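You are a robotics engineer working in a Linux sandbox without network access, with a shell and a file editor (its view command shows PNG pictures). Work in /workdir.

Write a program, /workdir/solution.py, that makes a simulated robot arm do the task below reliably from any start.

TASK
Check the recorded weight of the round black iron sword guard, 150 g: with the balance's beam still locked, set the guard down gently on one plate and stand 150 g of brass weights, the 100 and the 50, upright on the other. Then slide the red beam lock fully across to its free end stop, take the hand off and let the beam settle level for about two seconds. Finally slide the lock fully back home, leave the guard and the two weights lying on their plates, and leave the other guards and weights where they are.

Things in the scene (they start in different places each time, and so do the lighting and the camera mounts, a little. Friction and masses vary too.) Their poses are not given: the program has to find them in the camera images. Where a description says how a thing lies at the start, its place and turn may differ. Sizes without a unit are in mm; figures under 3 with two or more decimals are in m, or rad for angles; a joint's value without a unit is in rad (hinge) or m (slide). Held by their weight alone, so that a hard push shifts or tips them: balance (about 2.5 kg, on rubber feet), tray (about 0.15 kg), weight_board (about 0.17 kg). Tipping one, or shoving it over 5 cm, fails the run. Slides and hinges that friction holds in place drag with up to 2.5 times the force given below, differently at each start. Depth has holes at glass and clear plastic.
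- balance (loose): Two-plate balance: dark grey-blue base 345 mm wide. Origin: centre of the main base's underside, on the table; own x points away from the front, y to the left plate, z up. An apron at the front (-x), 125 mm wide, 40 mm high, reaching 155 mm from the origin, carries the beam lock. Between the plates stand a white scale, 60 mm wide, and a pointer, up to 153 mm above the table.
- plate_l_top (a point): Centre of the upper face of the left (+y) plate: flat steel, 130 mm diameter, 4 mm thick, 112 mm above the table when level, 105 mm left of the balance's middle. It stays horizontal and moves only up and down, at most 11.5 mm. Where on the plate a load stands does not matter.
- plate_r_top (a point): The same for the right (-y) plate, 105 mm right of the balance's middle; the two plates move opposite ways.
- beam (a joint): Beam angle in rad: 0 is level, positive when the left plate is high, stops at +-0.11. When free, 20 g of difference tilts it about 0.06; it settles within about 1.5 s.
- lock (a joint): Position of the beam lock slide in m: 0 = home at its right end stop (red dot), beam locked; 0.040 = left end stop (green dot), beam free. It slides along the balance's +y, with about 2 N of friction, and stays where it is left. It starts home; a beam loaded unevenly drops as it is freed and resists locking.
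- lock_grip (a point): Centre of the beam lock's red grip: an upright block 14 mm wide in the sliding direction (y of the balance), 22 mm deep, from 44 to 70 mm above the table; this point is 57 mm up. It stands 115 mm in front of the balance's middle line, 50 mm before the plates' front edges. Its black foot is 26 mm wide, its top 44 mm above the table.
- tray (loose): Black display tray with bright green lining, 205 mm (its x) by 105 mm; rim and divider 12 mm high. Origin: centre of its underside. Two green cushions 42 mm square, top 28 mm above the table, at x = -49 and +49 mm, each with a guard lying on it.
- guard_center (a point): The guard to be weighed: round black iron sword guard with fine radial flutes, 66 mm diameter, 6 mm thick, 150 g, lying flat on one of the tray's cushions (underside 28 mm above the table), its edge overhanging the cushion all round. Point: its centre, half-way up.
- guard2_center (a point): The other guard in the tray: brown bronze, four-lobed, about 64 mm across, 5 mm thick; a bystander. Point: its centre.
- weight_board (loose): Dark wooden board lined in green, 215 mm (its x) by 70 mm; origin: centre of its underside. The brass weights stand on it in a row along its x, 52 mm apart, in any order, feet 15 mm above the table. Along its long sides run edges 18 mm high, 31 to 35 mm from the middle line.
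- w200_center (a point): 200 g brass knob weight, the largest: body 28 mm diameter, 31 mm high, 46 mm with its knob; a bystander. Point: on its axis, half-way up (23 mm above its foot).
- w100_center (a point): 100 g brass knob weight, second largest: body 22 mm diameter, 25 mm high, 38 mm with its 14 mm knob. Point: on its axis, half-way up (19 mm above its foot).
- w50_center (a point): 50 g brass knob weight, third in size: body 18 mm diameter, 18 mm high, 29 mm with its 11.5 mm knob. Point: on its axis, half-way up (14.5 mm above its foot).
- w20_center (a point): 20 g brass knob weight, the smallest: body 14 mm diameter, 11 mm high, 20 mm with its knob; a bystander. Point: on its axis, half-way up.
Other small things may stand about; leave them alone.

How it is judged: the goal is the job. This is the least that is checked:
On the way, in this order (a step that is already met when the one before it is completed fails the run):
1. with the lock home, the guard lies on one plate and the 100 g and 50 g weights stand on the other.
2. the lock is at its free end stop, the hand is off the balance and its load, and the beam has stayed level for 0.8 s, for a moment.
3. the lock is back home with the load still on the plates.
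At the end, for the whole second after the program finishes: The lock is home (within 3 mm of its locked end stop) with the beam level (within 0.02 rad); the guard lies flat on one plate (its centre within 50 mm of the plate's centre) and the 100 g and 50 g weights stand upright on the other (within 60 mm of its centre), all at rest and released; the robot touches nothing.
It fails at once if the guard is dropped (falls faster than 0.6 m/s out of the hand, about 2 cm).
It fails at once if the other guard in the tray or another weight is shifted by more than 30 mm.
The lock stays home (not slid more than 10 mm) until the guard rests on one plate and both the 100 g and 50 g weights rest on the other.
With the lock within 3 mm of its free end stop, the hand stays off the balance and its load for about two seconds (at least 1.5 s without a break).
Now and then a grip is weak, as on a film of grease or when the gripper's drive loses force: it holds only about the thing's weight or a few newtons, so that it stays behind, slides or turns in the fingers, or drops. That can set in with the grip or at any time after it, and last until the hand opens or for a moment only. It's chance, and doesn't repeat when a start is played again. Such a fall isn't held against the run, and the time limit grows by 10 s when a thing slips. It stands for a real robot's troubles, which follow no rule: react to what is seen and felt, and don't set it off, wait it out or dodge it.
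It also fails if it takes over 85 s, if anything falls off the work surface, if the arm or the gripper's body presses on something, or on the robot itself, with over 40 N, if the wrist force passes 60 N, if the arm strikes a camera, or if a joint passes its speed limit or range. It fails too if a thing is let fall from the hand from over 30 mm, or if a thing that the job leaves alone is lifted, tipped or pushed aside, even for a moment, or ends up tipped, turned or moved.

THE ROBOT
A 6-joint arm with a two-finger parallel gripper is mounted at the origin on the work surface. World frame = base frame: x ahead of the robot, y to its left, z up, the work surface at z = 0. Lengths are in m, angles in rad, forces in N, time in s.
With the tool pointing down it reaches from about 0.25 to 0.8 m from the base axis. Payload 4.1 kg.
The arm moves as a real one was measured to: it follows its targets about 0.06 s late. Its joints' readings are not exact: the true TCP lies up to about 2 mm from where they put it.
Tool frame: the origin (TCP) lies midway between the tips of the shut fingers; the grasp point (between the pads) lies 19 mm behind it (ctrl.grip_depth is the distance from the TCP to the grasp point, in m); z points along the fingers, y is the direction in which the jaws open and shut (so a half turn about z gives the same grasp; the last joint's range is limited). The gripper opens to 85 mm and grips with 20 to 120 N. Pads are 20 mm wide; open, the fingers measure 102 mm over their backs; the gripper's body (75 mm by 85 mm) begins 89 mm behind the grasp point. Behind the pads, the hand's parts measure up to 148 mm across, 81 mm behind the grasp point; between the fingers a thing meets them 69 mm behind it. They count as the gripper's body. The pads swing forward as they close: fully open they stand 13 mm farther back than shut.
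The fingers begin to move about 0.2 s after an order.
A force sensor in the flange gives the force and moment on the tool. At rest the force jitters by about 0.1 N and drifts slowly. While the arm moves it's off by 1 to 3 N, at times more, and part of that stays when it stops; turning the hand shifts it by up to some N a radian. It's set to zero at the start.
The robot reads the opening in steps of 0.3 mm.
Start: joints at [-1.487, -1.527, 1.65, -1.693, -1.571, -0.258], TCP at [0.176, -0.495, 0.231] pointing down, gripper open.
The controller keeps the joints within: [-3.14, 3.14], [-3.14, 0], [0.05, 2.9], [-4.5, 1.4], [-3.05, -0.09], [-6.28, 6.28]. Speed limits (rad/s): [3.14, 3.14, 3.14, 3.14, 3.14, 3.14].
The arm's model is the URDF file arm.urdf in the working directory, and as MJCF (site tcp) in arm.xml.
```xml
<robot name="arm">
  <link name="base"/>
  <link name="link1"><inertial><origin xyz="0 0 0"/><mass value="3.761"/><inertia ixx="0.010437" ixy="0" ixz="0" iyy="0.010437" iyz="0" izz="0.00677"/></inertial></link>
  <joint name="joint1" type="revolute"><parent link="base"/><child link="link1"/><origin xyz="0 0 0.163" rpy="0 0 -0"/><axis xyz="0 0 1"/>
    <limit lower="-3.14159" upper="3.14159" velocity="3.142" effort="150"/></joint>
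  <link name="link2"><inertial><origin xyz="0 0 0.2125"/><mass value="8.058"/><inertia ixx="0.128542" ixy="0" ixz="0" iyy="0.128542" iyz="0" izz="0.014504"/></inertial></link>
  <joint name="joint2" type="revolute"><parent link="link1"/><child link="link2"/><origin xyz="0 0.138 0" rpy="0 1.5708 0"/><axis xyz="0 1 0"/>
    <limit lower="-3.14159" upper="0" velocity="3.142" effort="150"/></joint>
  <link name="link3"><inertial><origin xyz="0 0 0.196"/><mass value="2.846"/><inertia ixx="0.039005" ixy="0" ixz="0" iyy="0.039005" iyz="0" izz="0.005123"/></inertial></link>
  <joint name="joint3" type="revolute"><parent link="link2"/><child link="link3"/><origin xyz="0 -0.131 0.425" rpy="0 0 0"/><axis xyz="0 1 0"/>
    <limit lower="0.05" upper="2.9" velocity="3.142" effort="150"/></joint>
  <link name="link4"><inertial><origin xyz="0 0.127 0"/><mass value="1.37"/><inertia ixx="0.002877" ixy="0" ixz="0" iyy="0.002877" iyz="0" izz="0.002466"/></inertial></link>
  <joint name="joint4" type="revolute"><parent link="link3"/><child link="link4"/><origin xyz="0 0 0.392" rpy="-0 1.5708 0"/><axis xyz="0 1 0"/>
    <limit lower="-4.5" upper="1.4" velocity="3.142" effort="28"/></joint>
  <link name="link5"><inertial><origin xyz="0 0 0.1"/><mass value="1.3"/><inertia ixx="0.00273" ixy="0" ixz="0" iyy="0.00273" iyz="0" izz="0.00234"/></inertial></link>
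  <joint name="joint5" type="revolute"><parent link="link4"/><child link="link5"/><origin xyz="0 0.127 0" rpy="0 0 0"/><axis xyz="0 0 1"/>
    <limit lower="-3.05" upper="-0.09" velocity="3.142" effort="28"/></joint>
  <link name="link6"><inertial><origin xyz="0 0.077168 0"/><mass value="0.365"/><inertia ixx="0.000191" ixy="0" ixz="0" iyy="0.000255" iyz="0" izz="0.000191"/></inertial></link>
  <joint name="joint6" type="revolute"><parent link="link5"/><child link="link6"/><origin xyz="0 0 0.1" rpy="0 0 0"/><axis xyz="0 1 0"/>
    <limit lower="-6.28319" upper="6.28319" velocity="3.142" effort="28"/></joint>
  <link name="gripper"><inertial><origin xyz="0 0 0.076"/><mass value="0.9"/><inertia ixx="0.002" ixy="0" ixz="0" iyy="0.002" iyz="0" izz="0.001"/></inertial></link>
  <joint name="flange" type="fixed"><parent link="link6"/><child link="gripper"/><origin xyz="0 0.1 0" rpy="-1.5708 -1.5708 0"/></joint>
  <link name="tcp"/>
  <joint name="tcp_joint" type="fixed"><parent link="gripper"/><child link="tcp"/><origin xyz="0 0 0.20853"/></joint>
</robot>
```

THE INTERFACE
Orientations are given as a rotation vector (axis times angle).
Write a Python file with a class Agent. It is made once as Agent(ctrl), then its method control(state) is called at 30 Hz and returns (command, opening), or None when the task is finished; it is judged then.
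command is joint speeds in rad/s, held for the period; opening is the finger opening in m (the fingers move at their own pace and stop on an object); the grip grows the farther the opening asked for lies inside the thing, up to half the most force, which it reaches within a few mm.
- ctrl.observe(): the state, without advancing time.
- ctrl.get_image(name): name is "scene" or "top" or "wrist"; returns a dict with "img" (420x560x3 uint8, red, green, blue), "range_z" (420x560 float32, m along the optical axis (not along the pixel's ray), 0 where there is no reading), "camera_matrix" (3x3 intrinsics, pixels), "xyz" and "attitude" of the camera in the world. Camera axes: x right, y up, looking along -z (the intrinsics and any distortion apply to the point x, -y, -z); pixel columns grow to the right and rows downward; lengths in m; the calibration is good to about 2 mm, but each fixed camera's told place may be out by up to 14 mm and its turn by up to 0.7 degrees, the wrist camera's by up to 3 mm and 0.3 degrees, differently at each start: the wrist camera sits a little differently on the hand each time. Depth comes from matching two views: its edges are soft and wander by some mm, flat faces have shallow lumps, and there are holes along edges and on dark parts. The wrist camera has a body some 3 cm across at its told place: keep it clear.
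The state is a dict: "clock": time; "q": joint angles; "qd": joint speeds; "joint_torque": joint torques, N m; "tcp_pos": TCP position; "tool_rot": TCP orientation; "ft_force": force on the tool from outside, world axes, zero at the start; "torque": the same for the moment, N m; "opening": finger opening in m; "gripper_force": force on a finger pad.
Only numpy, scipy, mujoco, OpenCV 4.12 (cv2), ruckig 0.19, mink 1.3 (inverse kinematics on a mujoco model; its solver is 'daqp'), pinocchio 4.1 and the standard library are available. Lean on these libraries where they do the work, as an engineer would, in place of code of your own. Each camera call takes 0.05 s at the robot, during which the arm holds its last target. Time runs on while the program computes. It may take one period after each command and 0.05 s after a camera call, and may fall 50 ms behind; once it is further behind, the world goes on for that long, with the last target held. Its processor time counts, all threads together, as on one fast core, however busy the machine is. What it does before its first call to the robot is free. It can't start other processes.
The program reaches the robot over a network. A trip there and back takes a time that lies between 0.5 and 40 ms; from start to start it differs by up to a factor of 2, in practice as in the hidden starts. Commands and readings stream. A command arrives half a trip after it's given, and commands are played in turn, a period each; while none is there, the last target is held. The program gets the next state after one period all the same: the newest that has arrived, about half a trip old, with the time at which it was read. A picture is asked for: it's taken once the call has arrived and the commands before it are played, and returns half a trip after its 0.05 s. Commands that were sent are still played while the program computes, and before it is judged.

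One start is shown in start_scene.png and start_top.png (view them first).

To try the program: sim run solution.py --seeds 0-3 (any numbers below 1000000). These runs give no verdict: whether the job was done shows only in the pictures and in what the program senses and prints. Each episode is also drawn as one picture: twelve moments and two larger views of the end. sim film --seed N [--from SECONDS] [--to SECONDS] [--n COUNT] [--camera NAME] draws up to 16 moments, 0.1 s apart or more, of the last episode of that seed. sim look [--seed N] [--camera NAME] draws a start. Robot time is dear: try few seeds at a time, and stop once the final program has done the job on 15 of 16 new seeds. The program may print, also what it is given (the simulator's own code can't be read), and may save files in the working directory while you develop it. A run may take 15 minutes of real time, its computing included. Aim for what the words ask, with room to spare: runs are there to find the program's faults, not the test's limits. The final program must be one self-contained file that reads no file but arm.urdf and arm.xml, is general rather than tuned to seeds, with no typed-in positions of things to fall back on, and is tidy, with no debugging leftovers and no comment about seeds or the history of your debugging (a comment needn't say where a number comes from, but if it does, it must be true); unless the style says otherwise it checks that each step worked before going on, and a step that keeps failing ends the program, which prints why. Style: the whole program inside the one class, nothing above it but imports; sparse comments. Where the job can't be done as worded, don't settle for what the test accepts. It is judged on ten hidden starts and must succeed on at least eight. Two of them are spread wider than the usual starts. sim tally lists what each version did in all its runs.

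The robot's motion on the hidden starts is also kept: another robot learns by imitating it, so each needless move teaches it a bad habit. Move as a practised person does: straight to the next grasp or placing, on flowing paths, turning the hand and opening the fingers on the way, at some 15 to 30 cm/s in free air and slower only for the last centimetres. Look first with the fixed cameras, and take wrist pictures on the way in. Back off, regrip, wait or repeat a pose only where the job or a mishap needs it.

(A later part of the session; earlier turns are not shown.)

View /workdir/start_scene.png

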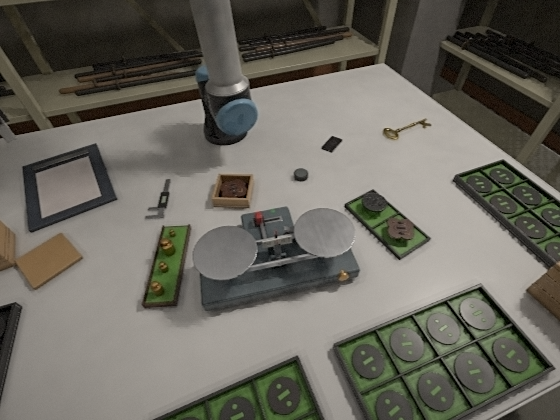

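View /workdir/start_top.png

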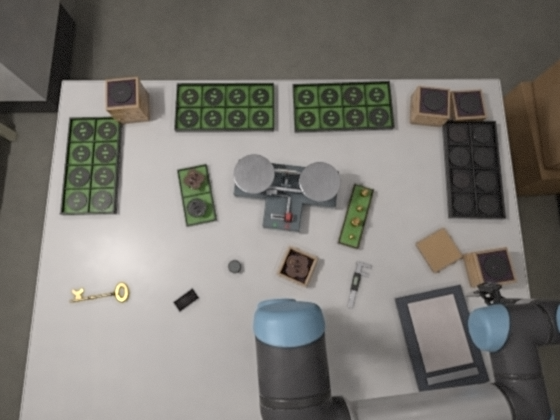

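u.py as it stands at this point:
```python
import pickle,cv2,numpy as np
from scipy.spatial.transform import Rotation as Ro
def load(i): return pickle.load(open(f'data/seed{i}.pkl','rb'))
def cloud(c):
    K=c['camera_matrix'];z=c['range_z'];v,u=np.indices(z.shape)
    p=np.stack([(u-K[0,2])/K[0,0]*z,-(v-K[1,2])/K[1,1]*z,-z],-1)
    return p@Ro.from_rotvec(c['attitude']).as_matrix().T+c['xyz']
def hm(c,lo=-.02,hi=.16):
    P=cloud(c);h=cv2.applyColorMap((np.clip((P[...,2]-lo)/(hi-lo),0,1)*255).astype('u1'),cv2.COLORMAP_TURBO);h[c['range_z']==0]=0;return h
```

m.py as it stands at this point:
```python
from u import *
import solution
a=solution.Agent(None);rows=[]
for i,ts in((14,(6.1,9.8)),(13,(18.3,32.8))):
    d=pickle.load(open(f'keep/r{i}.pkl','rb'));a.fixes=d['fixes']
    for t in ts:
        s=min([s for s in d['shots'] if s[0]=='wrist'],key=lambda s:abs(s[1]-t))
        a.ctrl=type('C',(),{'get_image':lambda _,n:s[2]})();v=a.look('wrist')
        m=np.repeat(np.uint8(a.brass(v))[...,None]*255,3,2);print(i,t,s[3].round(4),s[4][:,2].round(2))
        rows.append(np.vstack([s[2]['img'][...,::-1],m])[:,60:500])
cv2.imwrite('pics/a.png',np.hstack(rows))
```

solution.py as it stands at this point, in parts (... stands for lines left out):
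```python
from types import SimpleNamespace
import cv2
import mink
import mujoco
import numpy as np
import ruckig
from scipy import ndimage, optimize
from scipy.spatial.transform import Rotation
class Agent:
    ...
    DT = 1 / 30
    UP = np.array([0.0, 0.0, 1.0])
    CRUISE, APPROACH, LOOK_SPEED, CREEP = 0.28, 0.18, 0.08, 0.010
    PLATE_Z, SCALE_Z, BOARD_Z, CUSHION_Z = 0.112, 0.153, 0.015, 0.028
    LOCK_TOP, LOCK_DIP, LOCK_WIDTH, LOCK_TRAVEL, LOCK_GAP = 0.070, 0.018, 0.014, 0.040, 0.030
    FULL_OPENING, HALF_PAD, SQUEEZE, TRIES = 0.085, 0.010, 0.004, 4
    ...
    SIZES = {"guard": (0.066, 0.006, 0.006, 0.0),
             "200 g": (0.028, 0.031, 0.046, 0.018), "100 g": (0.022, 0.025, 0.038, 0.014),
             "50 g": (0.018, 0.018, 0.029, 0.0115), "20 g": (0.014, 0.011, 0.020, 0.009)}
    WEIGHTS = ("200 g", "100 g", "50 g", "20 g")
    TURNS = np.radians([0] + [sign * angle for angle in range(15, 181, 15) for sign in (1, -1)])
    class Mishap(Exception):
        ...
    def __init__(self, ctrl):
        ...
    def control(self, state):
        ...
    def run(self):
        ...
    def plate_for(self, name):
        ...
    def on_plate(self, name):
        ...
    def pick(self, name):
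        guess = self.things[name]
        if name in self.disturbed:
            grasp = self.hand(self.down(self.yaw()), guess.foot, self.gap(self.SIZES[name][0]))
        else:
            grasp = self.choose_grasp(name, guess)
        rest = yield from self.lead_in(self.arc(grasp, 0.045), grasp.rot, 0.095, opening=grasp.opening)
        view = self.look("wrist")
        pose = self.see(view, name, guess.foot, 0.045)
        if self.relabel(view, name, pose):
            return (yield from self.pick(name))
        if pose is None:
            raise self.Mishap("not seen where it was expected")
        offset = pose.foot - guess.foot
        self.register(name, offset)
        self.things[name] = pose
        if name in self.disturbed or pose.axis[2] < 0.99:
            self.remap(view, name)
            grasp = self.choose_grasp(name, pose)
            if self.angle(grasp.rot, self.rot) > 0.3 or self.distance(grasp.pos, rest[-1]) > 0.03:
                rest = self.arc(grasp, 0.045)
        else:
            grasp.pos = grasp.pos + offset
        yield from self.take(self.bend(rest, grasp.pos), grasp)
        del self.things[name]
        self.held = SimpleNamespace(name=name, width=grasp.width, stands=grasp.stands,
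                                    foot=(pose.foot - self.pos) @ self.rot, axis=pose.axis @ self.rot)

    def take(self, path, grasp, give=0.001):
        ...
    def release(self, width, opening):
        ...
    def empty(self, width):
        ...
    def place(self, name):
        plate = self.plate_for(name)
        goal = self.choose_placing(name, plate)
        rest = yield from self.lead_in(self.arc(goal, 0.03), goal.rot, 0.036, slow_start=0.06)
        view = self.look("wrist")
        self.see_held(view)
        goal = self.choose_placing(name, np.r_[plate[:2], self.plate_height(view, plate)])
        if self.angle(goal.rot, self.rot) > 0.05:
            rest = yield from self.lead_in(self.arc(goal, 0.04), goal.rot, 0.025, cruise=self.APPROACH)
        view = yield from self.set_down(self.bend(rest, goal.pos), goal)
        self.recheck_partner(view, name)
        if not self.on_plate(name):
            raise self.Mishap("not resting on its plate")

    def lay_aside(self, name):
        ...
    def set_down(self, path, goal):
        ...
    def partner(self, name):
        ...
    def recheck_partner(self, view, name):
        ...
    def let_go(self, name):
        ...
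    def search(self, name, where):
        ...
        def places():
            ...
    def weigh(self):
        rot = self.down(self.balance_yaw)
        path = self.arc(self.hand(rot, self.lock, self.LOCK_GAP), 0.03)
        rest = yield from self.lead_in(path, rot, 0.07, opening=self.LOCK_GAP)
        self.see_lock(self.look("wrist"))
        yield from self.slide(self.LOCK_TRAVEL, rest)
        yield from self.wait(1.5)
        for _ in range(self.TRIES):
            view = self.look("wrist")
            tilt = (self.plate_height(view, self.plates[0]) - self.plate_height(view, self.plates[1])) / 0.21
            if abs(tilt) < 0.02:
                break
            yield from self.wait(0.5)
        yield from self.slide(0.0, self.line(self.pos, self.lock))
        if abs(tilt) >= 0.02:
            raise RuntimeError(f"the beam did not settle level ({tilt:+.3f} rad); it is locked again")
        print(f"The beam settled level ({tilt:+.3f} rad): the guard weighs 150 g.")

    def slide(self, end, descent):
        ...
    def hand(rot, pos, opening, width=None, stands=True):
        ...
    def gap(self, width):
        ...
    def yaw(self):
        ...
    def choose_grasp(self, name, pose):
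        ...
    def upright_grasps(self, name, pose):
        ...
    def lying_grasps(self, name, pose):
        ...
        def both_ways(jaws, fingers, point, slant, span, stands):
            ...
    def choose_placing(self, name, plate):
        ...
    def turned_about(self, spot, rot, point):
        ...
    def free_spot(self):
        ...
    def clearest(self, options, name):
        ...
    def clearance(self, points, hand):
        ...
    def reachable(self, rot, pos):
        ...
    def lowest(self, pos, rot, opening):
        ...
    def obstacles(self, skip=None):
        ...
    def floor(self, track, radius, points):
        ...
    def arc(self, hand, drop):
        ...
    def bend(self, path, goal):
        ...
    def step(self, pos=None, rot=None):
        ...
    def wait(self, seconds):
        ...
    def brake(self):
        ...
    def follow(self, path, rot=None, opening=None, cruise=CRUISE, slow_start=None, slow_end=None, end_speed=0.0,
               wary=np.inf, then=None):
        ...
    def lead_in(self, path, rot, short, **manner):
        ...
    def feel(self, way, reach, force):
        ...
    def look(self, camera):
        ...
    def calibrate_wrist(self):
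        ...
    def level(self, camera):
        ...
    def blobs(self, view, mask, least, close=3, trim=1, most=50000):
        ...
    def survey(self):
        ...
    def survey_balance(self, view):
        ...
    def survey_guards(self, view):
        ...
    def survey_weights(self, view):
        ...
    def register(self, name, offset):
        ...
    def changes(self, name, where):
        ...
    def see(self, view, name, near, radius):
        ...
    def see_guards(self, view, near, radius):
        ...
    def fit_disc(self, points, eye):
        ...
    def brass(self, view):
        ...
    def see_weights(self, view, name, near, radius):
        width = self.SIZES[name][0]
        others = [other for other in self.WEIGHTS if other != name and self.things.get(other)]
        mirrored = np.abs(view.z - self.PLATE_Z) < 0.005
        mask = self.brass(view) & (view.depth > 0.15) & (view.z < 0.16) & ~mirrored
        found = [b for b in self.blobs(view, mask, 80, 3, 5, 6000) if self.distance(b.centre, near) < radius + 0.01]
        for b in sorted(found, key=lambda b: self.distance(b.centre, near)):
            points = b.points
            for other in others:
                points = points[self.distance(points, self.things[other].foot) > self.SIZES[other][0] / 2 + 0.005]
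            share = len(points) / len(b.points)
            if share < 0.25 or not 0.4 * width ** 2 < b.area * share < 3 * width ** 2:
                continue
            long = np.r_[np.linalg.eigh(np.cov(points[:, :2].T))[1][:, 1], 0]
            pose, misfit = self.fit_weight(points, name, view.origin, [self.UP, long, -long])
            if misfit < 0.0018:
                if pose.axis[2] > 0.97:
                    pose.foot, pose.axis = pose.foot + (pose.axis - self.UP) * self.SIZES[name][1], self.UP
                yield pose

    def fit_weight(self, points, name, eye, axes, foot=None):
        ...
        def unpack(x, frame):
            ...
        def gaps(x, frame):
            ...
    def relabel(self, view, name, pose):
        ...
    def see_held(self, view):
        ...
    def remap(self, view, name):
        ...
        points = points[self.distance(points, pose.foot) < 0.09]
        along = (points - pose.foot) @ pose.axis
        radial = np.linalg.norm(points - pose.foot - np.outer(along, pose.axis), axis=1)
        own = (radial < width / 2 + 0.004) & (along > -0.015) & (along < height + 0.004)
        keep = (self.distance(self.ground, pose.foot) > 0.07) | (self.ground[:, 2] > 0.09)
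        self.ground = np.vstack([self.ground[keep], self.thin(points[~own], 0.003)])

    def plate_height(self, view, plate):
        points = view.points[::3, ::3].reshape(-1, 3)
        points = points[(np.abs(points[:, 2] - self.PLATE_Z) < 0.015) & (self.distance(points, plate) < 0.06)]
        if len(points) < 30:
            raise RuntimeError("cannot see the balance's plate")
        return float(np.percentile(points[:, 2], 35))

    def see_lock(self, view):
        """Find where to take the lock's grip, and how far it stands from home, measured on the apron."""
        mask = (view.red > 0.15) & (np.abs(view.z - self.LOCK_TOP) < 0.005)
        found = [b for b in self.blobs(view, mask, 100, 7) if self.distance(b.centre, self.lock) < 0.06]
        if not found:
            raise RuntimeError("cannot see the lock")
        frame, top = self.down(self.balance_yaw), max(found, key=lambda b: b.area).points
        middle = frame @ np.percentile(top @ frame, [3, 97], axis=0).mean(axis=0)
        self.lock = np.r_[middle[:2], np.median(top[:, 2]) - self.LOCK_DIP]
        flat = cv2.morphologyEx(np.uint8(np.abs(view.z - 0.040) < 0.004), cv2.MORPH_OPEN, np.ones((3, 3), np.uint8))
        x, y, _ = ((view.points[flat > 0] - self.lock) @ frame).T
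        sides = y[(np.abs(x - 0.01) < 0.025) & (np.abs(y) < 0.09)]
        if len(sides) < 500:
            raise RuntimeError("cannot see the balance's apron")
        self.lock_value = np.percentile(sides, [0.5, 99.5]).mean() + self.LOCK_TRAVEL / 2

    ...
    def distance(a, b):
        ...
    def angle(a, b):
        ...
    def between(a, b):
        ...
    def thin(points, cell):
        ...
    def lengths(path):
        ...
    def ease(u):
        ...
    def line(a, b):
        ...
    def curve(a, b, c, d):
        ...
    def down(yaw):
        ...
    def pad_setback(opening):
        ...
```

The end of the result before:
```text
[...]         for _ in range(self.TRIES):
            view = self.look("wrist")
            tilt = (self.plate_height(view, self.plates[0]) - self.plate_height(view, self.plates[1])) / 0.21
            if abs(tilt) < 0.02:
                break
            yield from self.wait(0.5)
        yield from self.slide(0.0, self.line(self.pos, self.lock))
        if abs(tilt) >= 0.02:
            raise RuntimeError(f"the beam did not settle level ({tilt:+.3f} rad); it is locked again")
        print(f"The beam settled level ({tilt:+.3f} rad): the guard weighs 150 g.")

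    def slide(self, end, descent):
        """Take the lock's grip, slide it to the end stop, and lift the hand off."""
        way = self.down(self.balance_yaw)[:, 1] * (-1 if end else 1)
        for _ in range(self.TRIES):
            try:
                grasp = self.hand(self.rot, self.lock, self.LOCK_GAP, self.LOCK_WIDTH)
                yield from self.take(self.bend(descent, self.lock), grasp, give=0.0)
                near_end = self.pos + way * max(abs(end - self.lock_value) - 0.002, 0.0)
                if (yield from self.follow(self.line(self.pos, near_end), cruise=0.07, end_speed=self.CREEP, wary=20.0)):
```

```bash
cd /workdir; sed -i 's/if pose.axis\[2\] > 0.97:/if pose.axis[2] > 0.94:/' solution.py; sim run solution.py --seeds 100-107
```

```text
seed 100: ran (27.27 s)
  peaks (forces smoothed over 0.04 s; joint_speed as a share of its limit): {'wrist_N': 12.82, 'joint_speed': 0.23}
  printed:
    The beam settled level (-0.000 rad): the guard weighs 150 g.
seed 101: ran (27.39 s)
  peaks (forces smoothed over 0.04 s; joint_speed as a share of its limit): {'wrist_N': 11.81, 'joint_speed': 0.51}
  printed:
    The beam settled level (+0.001 rad): the guard weighs 150 g.
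seed 102: ran (27.77 s)
  peaks (forces smoothed over 0.04 s; joint_speed as a share of its limit): {'wrist_N': 11.36, 'joint_speed': 0.27}
  printed:
    The beam settled level (-0.012 rad): the guard weighs 150 g.
seed 103: ran (28.36 s)
  peaks (forces smoothed over 0.04 s; joint_speed as a share of its limit): {'wrist_N': 14.93, 'joint_speed': 0.22}
  printed:
    The beam settled level (-0.011 rad): the guard weighs 150 g.
seed 104: ran (27.16 s)
  peaks (forces smoothed over 0.04 s; joint_speed as a share of its limit): {'wrist_N': 11.02, 'joint_speed': 0.27}
  printed:
    The beam settled level (-0.012 rad): the guard weighs 150 g.
seed 105: ran (28.17 s)
  peaks (forces smoothed over 0.04 s; joint_speed as a share of its limit): {'wrist_N': 12.37, 'joint_speed': 0.24}
  printed:
    The beam settled level (-0.001 rad): the guard weighs 150 g.
seed 106: ran (27.72 s, 0.05 s of it while the program computed)
  peaks (forces smoothed over 0.04 s; joint_speed as a share of its limit): {'wrist_N': 11.05, 'joint_speed': 0.28}
  printed:
    The beam settled level (+0.002 rad): the guard weighs 150 g.
seed 107: ran (27.31 s)
  peaks (forces smoothed over 0.04 s; joint_speed as a share of its limit): {'wrist_N': 13.99, 'joint_speed': 0.33}
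  printed:
    The beam settled level (-0.006 rad): the guard weighs 150 g.
seed 100 drawn, picture: /workdir/pics/film_39_100.png
seed 101 drawn, picture: /workdir/pics/film_39_101.png
seed 102 drawn, picture: /workdir/pics/film_39_102.png
seed 103 drawn, picture: /workdir/pics/film_39_103.png
seed 104 drawn, picture: /workdir/pics/film_39_104.png
seed 105 drawn, picture: /workdir/pics/film_39_105.png
seed 106 drawn, picture: /workdir/pics/film_39_106.png
seed 107 drawn, picture: /workdir/pics/film_39_107.png
8 run
```

```bash
cd /workdir; cat > m.py <<'E'
from u import *
import solution
for i in (1,2,3,4,5,6,8,9,11,12,13):
    d=pickle.load(open(f'logs/r{i}.pkl','rb'))
    first=lambda n:[x[2] for x in d['shots'] if x[0]==n][0]
    a=solution.Agent(type('C',(),{'get_image':lambda _,n:first(n)})());a.control(d['log'][0])
    W=[s for s in d['shots'] if s[0]=='wrist'];out=[]
    for s in W[-4:] if i not in(2,3,4) else W[-4:]:
        a.ctrl=type('C',(),{'get_image':lambda _,n:s[2]})();v=a.look('wrist')
        acr=(a.plates[0]-a.plates[1])/.21
        p=v.points[::3,::3].reshape(-1,3);r=[]
        for z in (0,.04):
            q=p[abs(p[:,2]-z)<.004];A=np.c_[q@acr,q@np.cross(acr,a.UP),np.ones(len(q))]
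            for _ in range(3):
                c=np.linalg.lstsq(A,q[:,2],rcond=None)[0];k=abs(A@c-q[:,2])<.0012;A,q=A[k],q[k]
            r.append(round(c[0]*1e3))
        out.append((round((a.plate_height(v,a.plates[0])-a.plate_height(v,a.plates[1]))/.21*1e3),*r))
    print(i,a.guard_side,out)
ims=[cv2.imread(f'pics/film_39_{i}.png')[675:] for i in range(100,108)]
cv2.imwrite('pics/a.png',cv2.resize(np.vstack([np.hstack(ims[i:i+2]) for i in range(0,8,2)]),None,fx=.8,fy=.8,interpolation=cv2.INTER_AREA))
E
python m.py
```

View /workdir/pics/a.png

```text
1 1 [(-1, -3, -2), (0, -3, -2), (0, -3, -2), (-1, -3, -3)]
2 1 [(-11, -7, -5), (-9, -7, -6), (-9, -7, -6), (-10, -7, -7)]
3 1 [(-12, -2, -1), (-10, -2, -1), (-11, -2, -1), (-12, -2, -2)]
4 1 [(-13, -4, -4), (-13, -4, -3), (-13, -4, -2), (-13, -3, -4)]
5 0 [(-12, -5, -4), (-12, -5, -4), (-12, -5, -4), (-12, -5, -5)]
6 0 [(-9, -3, -3), (-7, -3, -3), (-7, -3, -2), (-8, -3, -3)]
8 0 [(-9, -7, -6), (-8, -7, -7), (-8, -7, -7), (-9, -7, -6)]
Traceback (most recent call last):
  File "/workdir/m.py", line 17, in <module>
    out.append((round((a.plate_height(v,a.plates[0])-a.plate_height(v,a.plates[1]))/.21*1e3),*r))
                       ~~~~~~~~~~~~~~^^^^^^^^^^^^^^^
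  File "/workdir/solution.py", line 842, in plate_height
    raise RuntimeError("cannot see the balance's plate")
RuntimeError: cannot see the balance's plate
```

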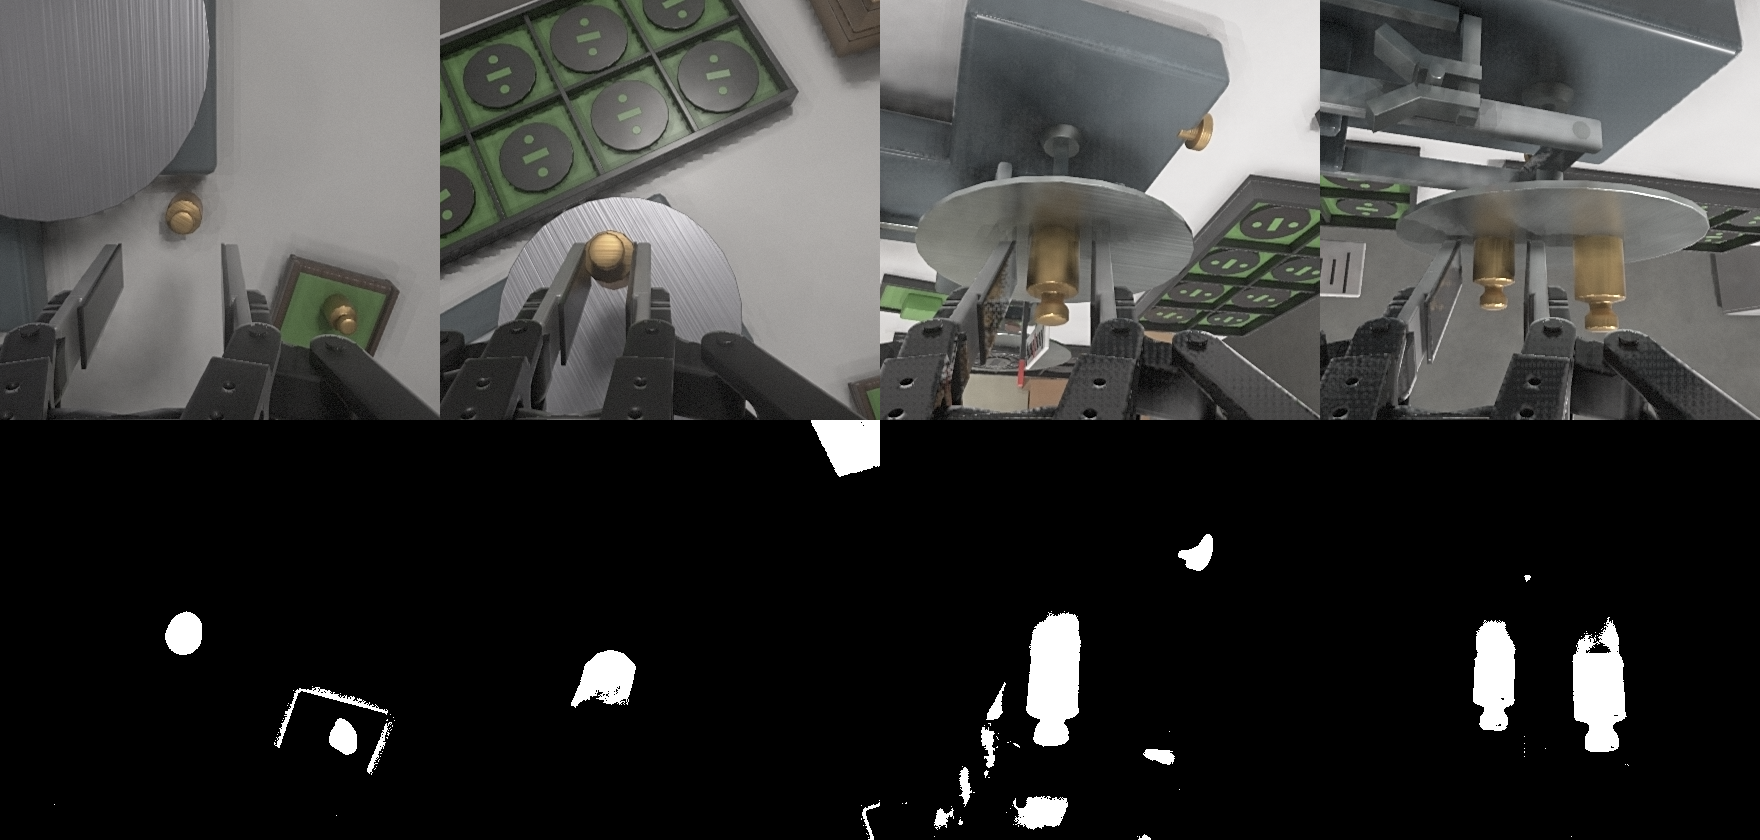

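```bash
cd /workdir; cat > e6.py <<'E'
exec(open('ed.py').read())
between("    def plate_height(","    def see_lock(",'''    def height_at(self, view, spot):
        """The height of the flat face expected at the spot, or NaN if it is not in view."""
        points = view.points[::3, ::3].reshape(-1, 3)
        points = points[(np.abs(points[:, 2] - spot[2]) < 0.015) & (self.distance(points, spot) < 0.06)]
        return float(np.percentile(points[:, 2], 35)) if len(points) >= 30 else np.nan

    def beam_tilt(self, view):
        """From the plates' heights, less the slope that the camera gives to the table in front of them."""
        table = self.plates * [1, 1, 0] - 0.13 * self.down(self.balance_yaw)[:, 0]
        plates, table = (self.height_at(view, left) - self.height_at(view, right) for left, right in (self.plates, table))
        return (plates - np.clip(np.nan_to_num(table), -0.002, 0.002)) / 0.21

''')
rep('''        goal = self.choose_placing(name, np.r_[plate[:2], self.plate_height(view, plate)])
''','''        goal = self.choose_placing(name, np.r_[plate[:2], np.nan_to_num(self.height_at(view, plate), nan=plate[2])])
''')
rep('''            view = self.look("wrist")
            tilt = (self.plate_height(view, self.plates[0]) - self.plate_height(view, self.plates[1])) / 0.21
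            if abs(tilt) < 0.02:
''','''            tilt = self.beam_tilt(self.look("wrist"))
            if level := abs(tilt) < 0.02:
''')
rep('''        if abs(tilt) >= 0.02:
            raise RuntimeError(f"the beam did not settle level''','''        if not level:
            raise RuntimeError(f"the beam was not seen to settle level''')
open('solution.py','w').write(s)
E
python e6.py; cat > m.py <<'E'
from u import *
import solution
for i in (1,2,3,4,5,6,8,9,11,12,13):
    d=pickle.load(open(f'logs/r{i}.pkl','rb'))
    first=lambda n:[x[2] for x in d['shots'] if x[0]==n][0]
    a=solution.Agent(type('C',(),{'get_image':lambda _,n:first(n)})());a.control(d['log'][0])
    s=[s for s in d['shots'] if s[0]=='wrist'][-3 if i==1 else -2]
    a.ctrl=type('C',(),{'get_image':lambda _,n:s[2]})();print(i,round(a.beam_tilt(a.look('wrist')),4),end='; ')
ims=[cv2.imread(f'pics/film_39_{i}.png')[675:] for i in range(100,108)]
cv2.imwrite('pics/e.png',cv2.resize(np.vstack([np.hstack(ims[i:i+2]) for i in range(0,8,2)]),None,fx=.8,fy=.8,interpolation=cv2.INTER_AREA))
E
python m.py; echo; sed -n '/---- planning/,/---- cameras/p' solution.py | head -150 | tail -60; python -m pyflakes solution.py 2>&1 | head -3; grep -n "print(" solution.py
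```

View /workdir/pics/e.png

```text
1 0.0034; 2 -0.0018; 3 -0.0084; 4 -0.0089; 5 -0.0068; 6 -0.0034; 8 -0.0; 9 0.0066; 11 -0.0025; 12 -0.0058; 13 0.006; 
            if gaps[-1] > 0.008:
                break
        if max(gaps) < -0.004:
            raise RuntimeError(f"there is no room for the hand at the {name}")
        return options[int(np.argmax(gaps))]

    def clearance(self, points, hand):
        """The least gap between the points and the hand as it comes straight down to its pose."""
        points, gap = points[points[:, 2] > self.lowest(hand.pos, hand.rot, hand.opening) + 0.003], 1.0
        for lift in [0.0] if hand.rot[2, 2] < -0.99 else np.arange(0, 0.13, 0.015):
            x, y, z = ((points - hand.pos - lift * self.UP) @ hand.rot).T
            wide = np.interp(-z, [0.06, 0.085], [hand.opening / 2 + 0.008, 0.074])
            deep = np.interp(-z, [0.06, 0.085], [self.HALF_PAD + 0.001, 0.02])
            fingers = np.max([np.abs(x) - deep, np.abs(y) - wide, z, -z - 0.16], axis=0)
            body = np.max([np.abs(x) - 0.038, np.abs(y) - 0.043, z + 0.105], axis=0)
            camera = np.max([np.abs(x - 0.06) - 0.035, np.abs(y) - 0.05, z + 0.165], axis=0)
            wrist = np.maximum(np.hypot(x, y) - 0.07, z + 0.24)
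            gap = np.min([fingers, body, camera, wrist], initial=gap)
            if gap < -0.004:
                break
        return gap

    def reachable(self, rot, pos):
        wrist = pos - 0.3085 * rot[:, 2]
        radius = np.hypot(*wrist[:2])
        sideways = np.cross(self.UP, wrist) @ rot[:, 2] / radius
        if rot[2, 2] < -0.99:
            return 0.22 < radius < 0.83
        return 0.3 < radius < 0.77 and abs(sideways) < 0.85 and rot[2, 2] < -0.15

    def lowest(self, pos, rot, opening):
        return pos[2] - rot[2, 2] * self.pad_setback(opening) - self.HALF_PAD * abs(rot[2, 0])

    def obstacles(self, skip=None):
        points = [self.ground]
        around = np.linspace(0, 2 * np.pi, 12, endpoint=False)
        ring = np.column_stack([np.cos(around), np.sin(around), 0 * around])
        for name, pose in self.things.items():
            if name != skip:
                width, _, height, _ = self.SIZES[name]
                points.append(pose.foot + ring * width / 2 + height * self.UP)
        return np.vstack(points)

    def floor(self, track, radius, points):
        """The least safe height of the fingertips at each place of the track."""
        points = points[np.all(np.abs(points - (track[0] + track[-1]) / 2)[:, :2]
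                               < np.abs(track[0] - track[-1])[:2] / 2 + radius, axis=1) & (points[:, 2] > 0.025)]
        near = (track[:, :1] - points[:, 0]) ** 2 + (track[:, 1:2] - points[:, 1]) ** 2 < radius ** 2
        return (near * points[:, 2]).max(axis=1, initial=0.025) + 0.02

    def arc(self, hand, drop):
        """The lowest rounded path to a pose of the hand that clears everything; its last stretch goes straight down."""
        goal, slanted = hand.pos, max(hand.rot[2, 2], self.rot[2, 2]) > -0.95
        radius = 0.2 if slanted else max(self.opening, 0.0 if self.held else hand.opening) / 2 + 0.024
        floor = self.floor(self.curve(self.pos, self.pos, goal, goal)[::8], radius, self.obstacles())
        first, last = self.pos.copy(), goal.copy()
        first[2], last[2] = max(first[2], floor[0]), max(goal[2] + drop, floor[-1])
        bulge = min(0.03, self.distance(first, last) / 4)
        least = max(first[2] + bulge * (first[2] > self.pos[2]), last[2] + bulge * (drop > 0))
        for top in least + np.arange(0, 0.25, 0.01):
49:            print("Stopped:", trouble)
77:                print(f"{name}: {mishap}")
249:        print(f"The beam settled level ({tilt:+.3f} rad): the guard weighs 150 g.")
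262:                print(f"lock: {mishap}")
```

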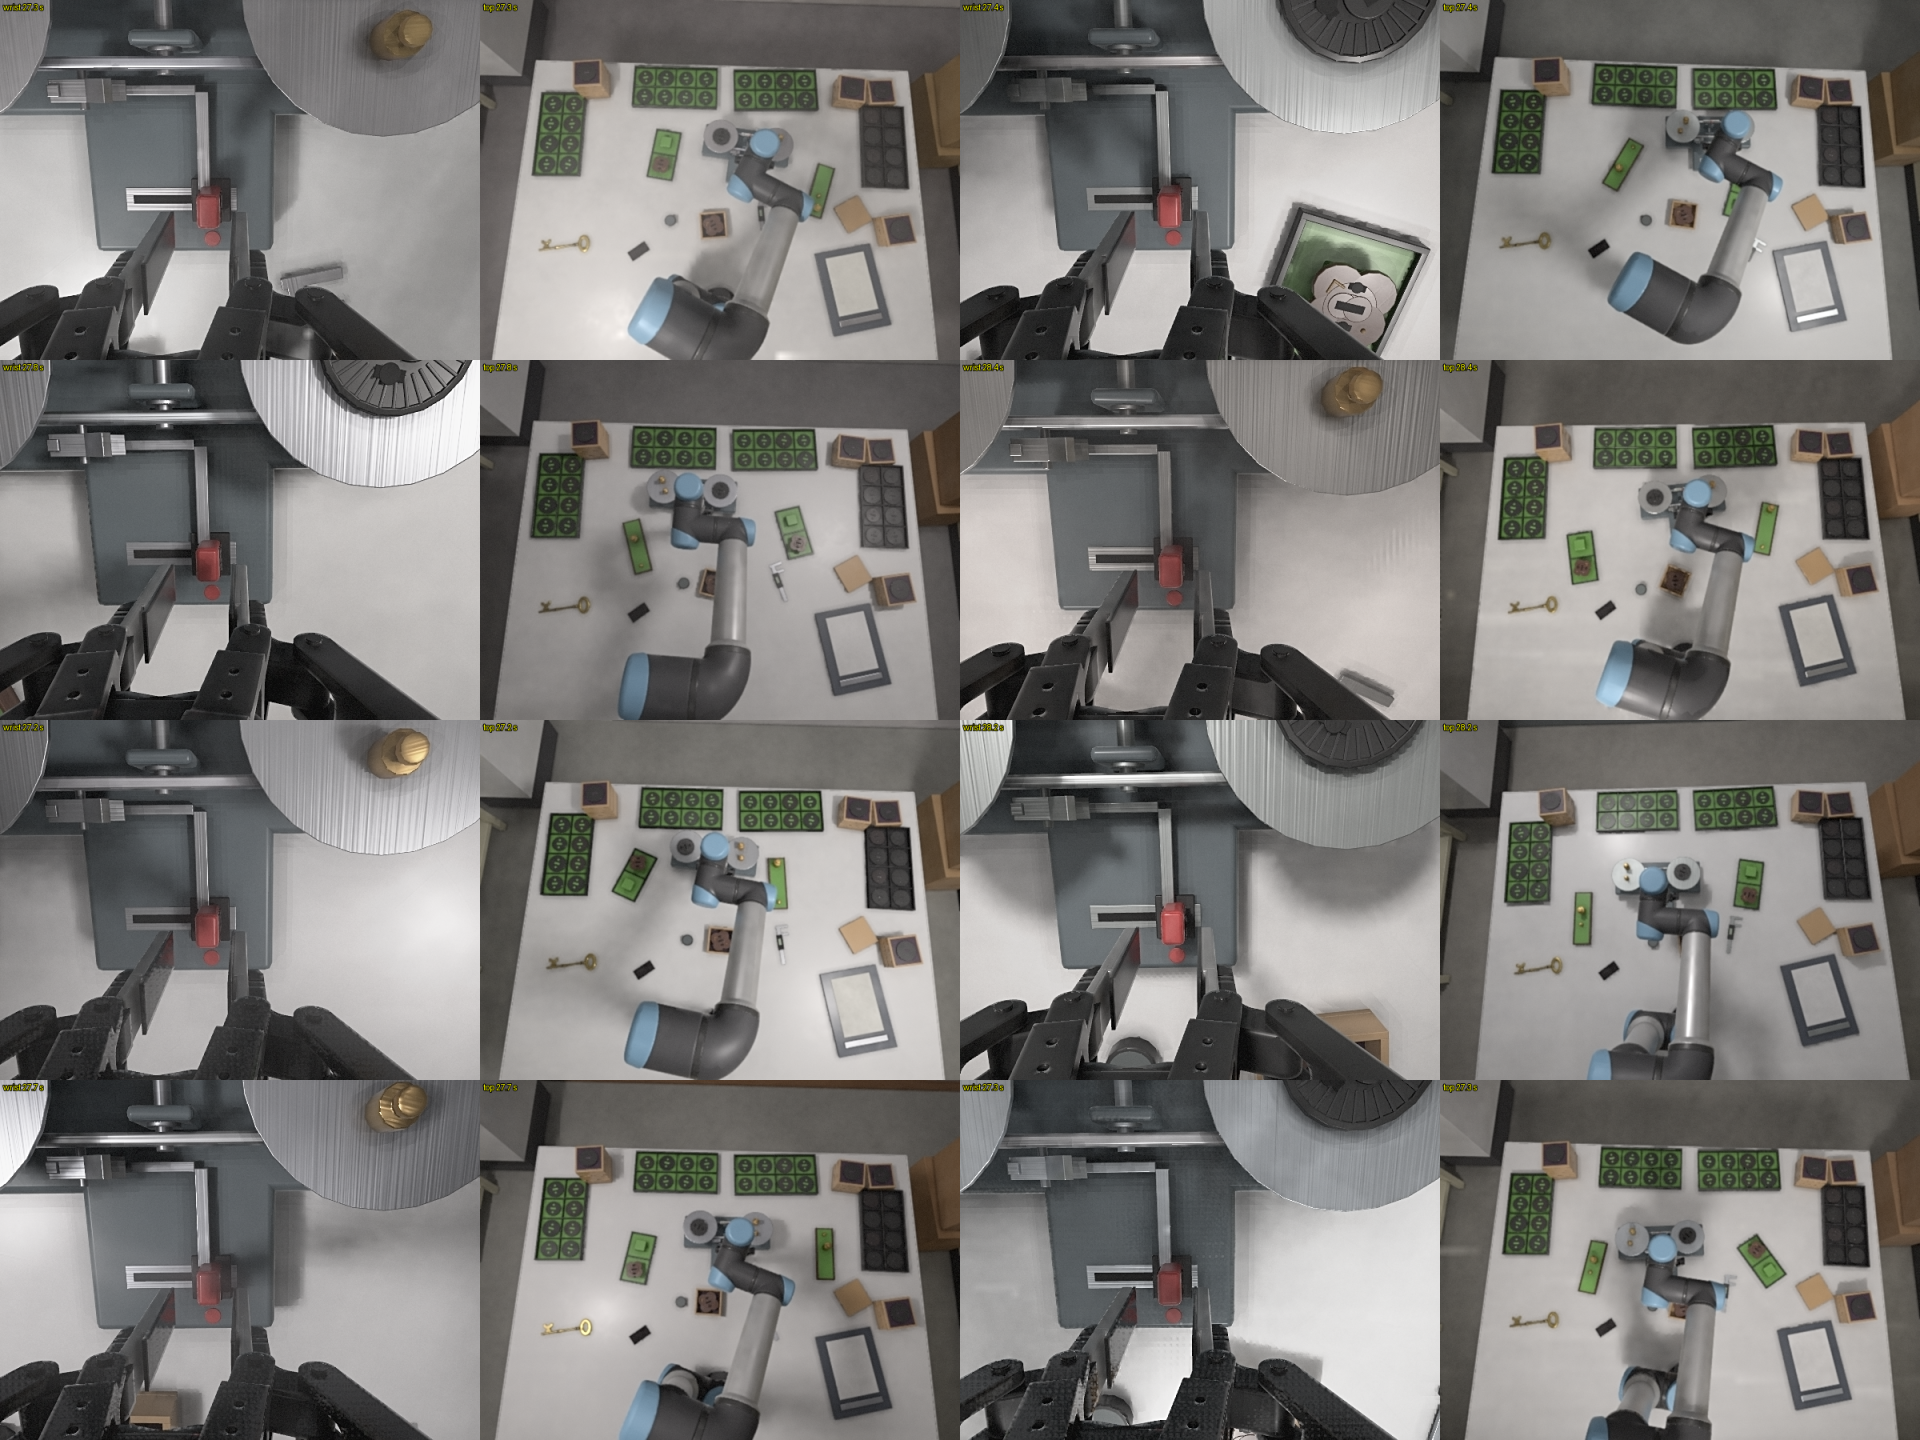

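```bash
cd /workdir; cp solution.py prev.py; cat > e7.py <<'E'
exec(open('ed.py').read())
rep('''        mask = (view.red > 0.15) & (np.abs(view.z - self.LOCK_TOP) < 0.005)
        found = [b for b in self.blobs(view, mask, 100, 7) if self.distance(b.centre, self.lock) < 0.06]
''','''        found = [b for b in self.blobs(view, np.abs(view.z - self.LOCK_TOP) < 0.005, 100, 3, 7)
                 if 0.00012 < b.area < 0.0005 and self.distance(b.centre, self.lock) < 0.05]
''')
rep("frame, top = self.down(self.balance_yaw), max(found, key=lambda b: b.area).points","frame, top = self.down(self.balance_yaw), max(found, key=lambda b: np.median(view.red[b.at])).points")
open('solution.py','w').write(s)
E
python e7.py; cat > m.py <<'E'
from u import *
import solution,prev
for i in (0,1,2,3,4,5,6,8,9,11,12,13):
    d=pickle.load(open(f'logs/r{i}.pkl','rb'));out=[]
    first=lambda n:[x[2] for x in d['shots'] if x[0]==n][0]
    A=[M.Agent(type('C',(),{'get_image':lambda _,n:first(n)})()) for M in(prev,solution)]
    for a in A:a.control(d['log'][0])
    for s in [s for s in d['shots'] if s[0]=='wrist'][-3 if i==0 else -4:]:
        for a in A:
            a.ctrl=type('C',(),{'get_image':lambda _,n:s[2]})();a.lock=s[3].copy();a.see_lock(a.look('wrist'))
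        out.append((round(float(np.linalg.norm(A[0].lock-A[1].lock))*1e3,1),round(float(A[1].lock_value)*1e3,1)))
    print(i,out)
E
python m.py
```

```text
0 [(0.0, 0.1), (0.1, 39.4), (0.1, -0.0)]
1 [(0.0, 0.0), (0.1, 38.3), (0.2, 38.3), (0.1, 0.5)]
2 [(0.0, 0.4), (0.1, 40.1), (0.0, 39.7), (0.0, 0.6)]
3 [(0.0, 0.6), (0.0, 40.2), (0.1, 39.9), (0.1, 0.4)]
4 [(0.1, -0.3), (0.0, 39.9), (0.0, 39.8), (0.0, -0.0)]
5 [(0.3, 1.5), (0.0, 39.8), (0.1, 39.7), (0.1, 0.4)]
6 [(0.0, 0.2), (0.0, 39.9), (0.0, 40.0), (0.1, 0.6)]
8 [(0.0, 0.5), (0.0, 39.8), (0.0, 40.2), (0.1, 0.6)]
9 [(0.1, 0.6), (0.0, 40.0), (0.1, 40.0), (0.1, 0.3)]
11 [(0.1, 0.8), (0.1, 40.3), (0.0, 40.3), (0.1, 1.1)]
12 [(0.1, 0.2), (0.0, 39.4), (0.0, 39.5), (0.0, 0.1)]
13 [(0.1, 0.1), (0.2, 39.9), (0.0, 39.9), (0.0, 0.4)]
```

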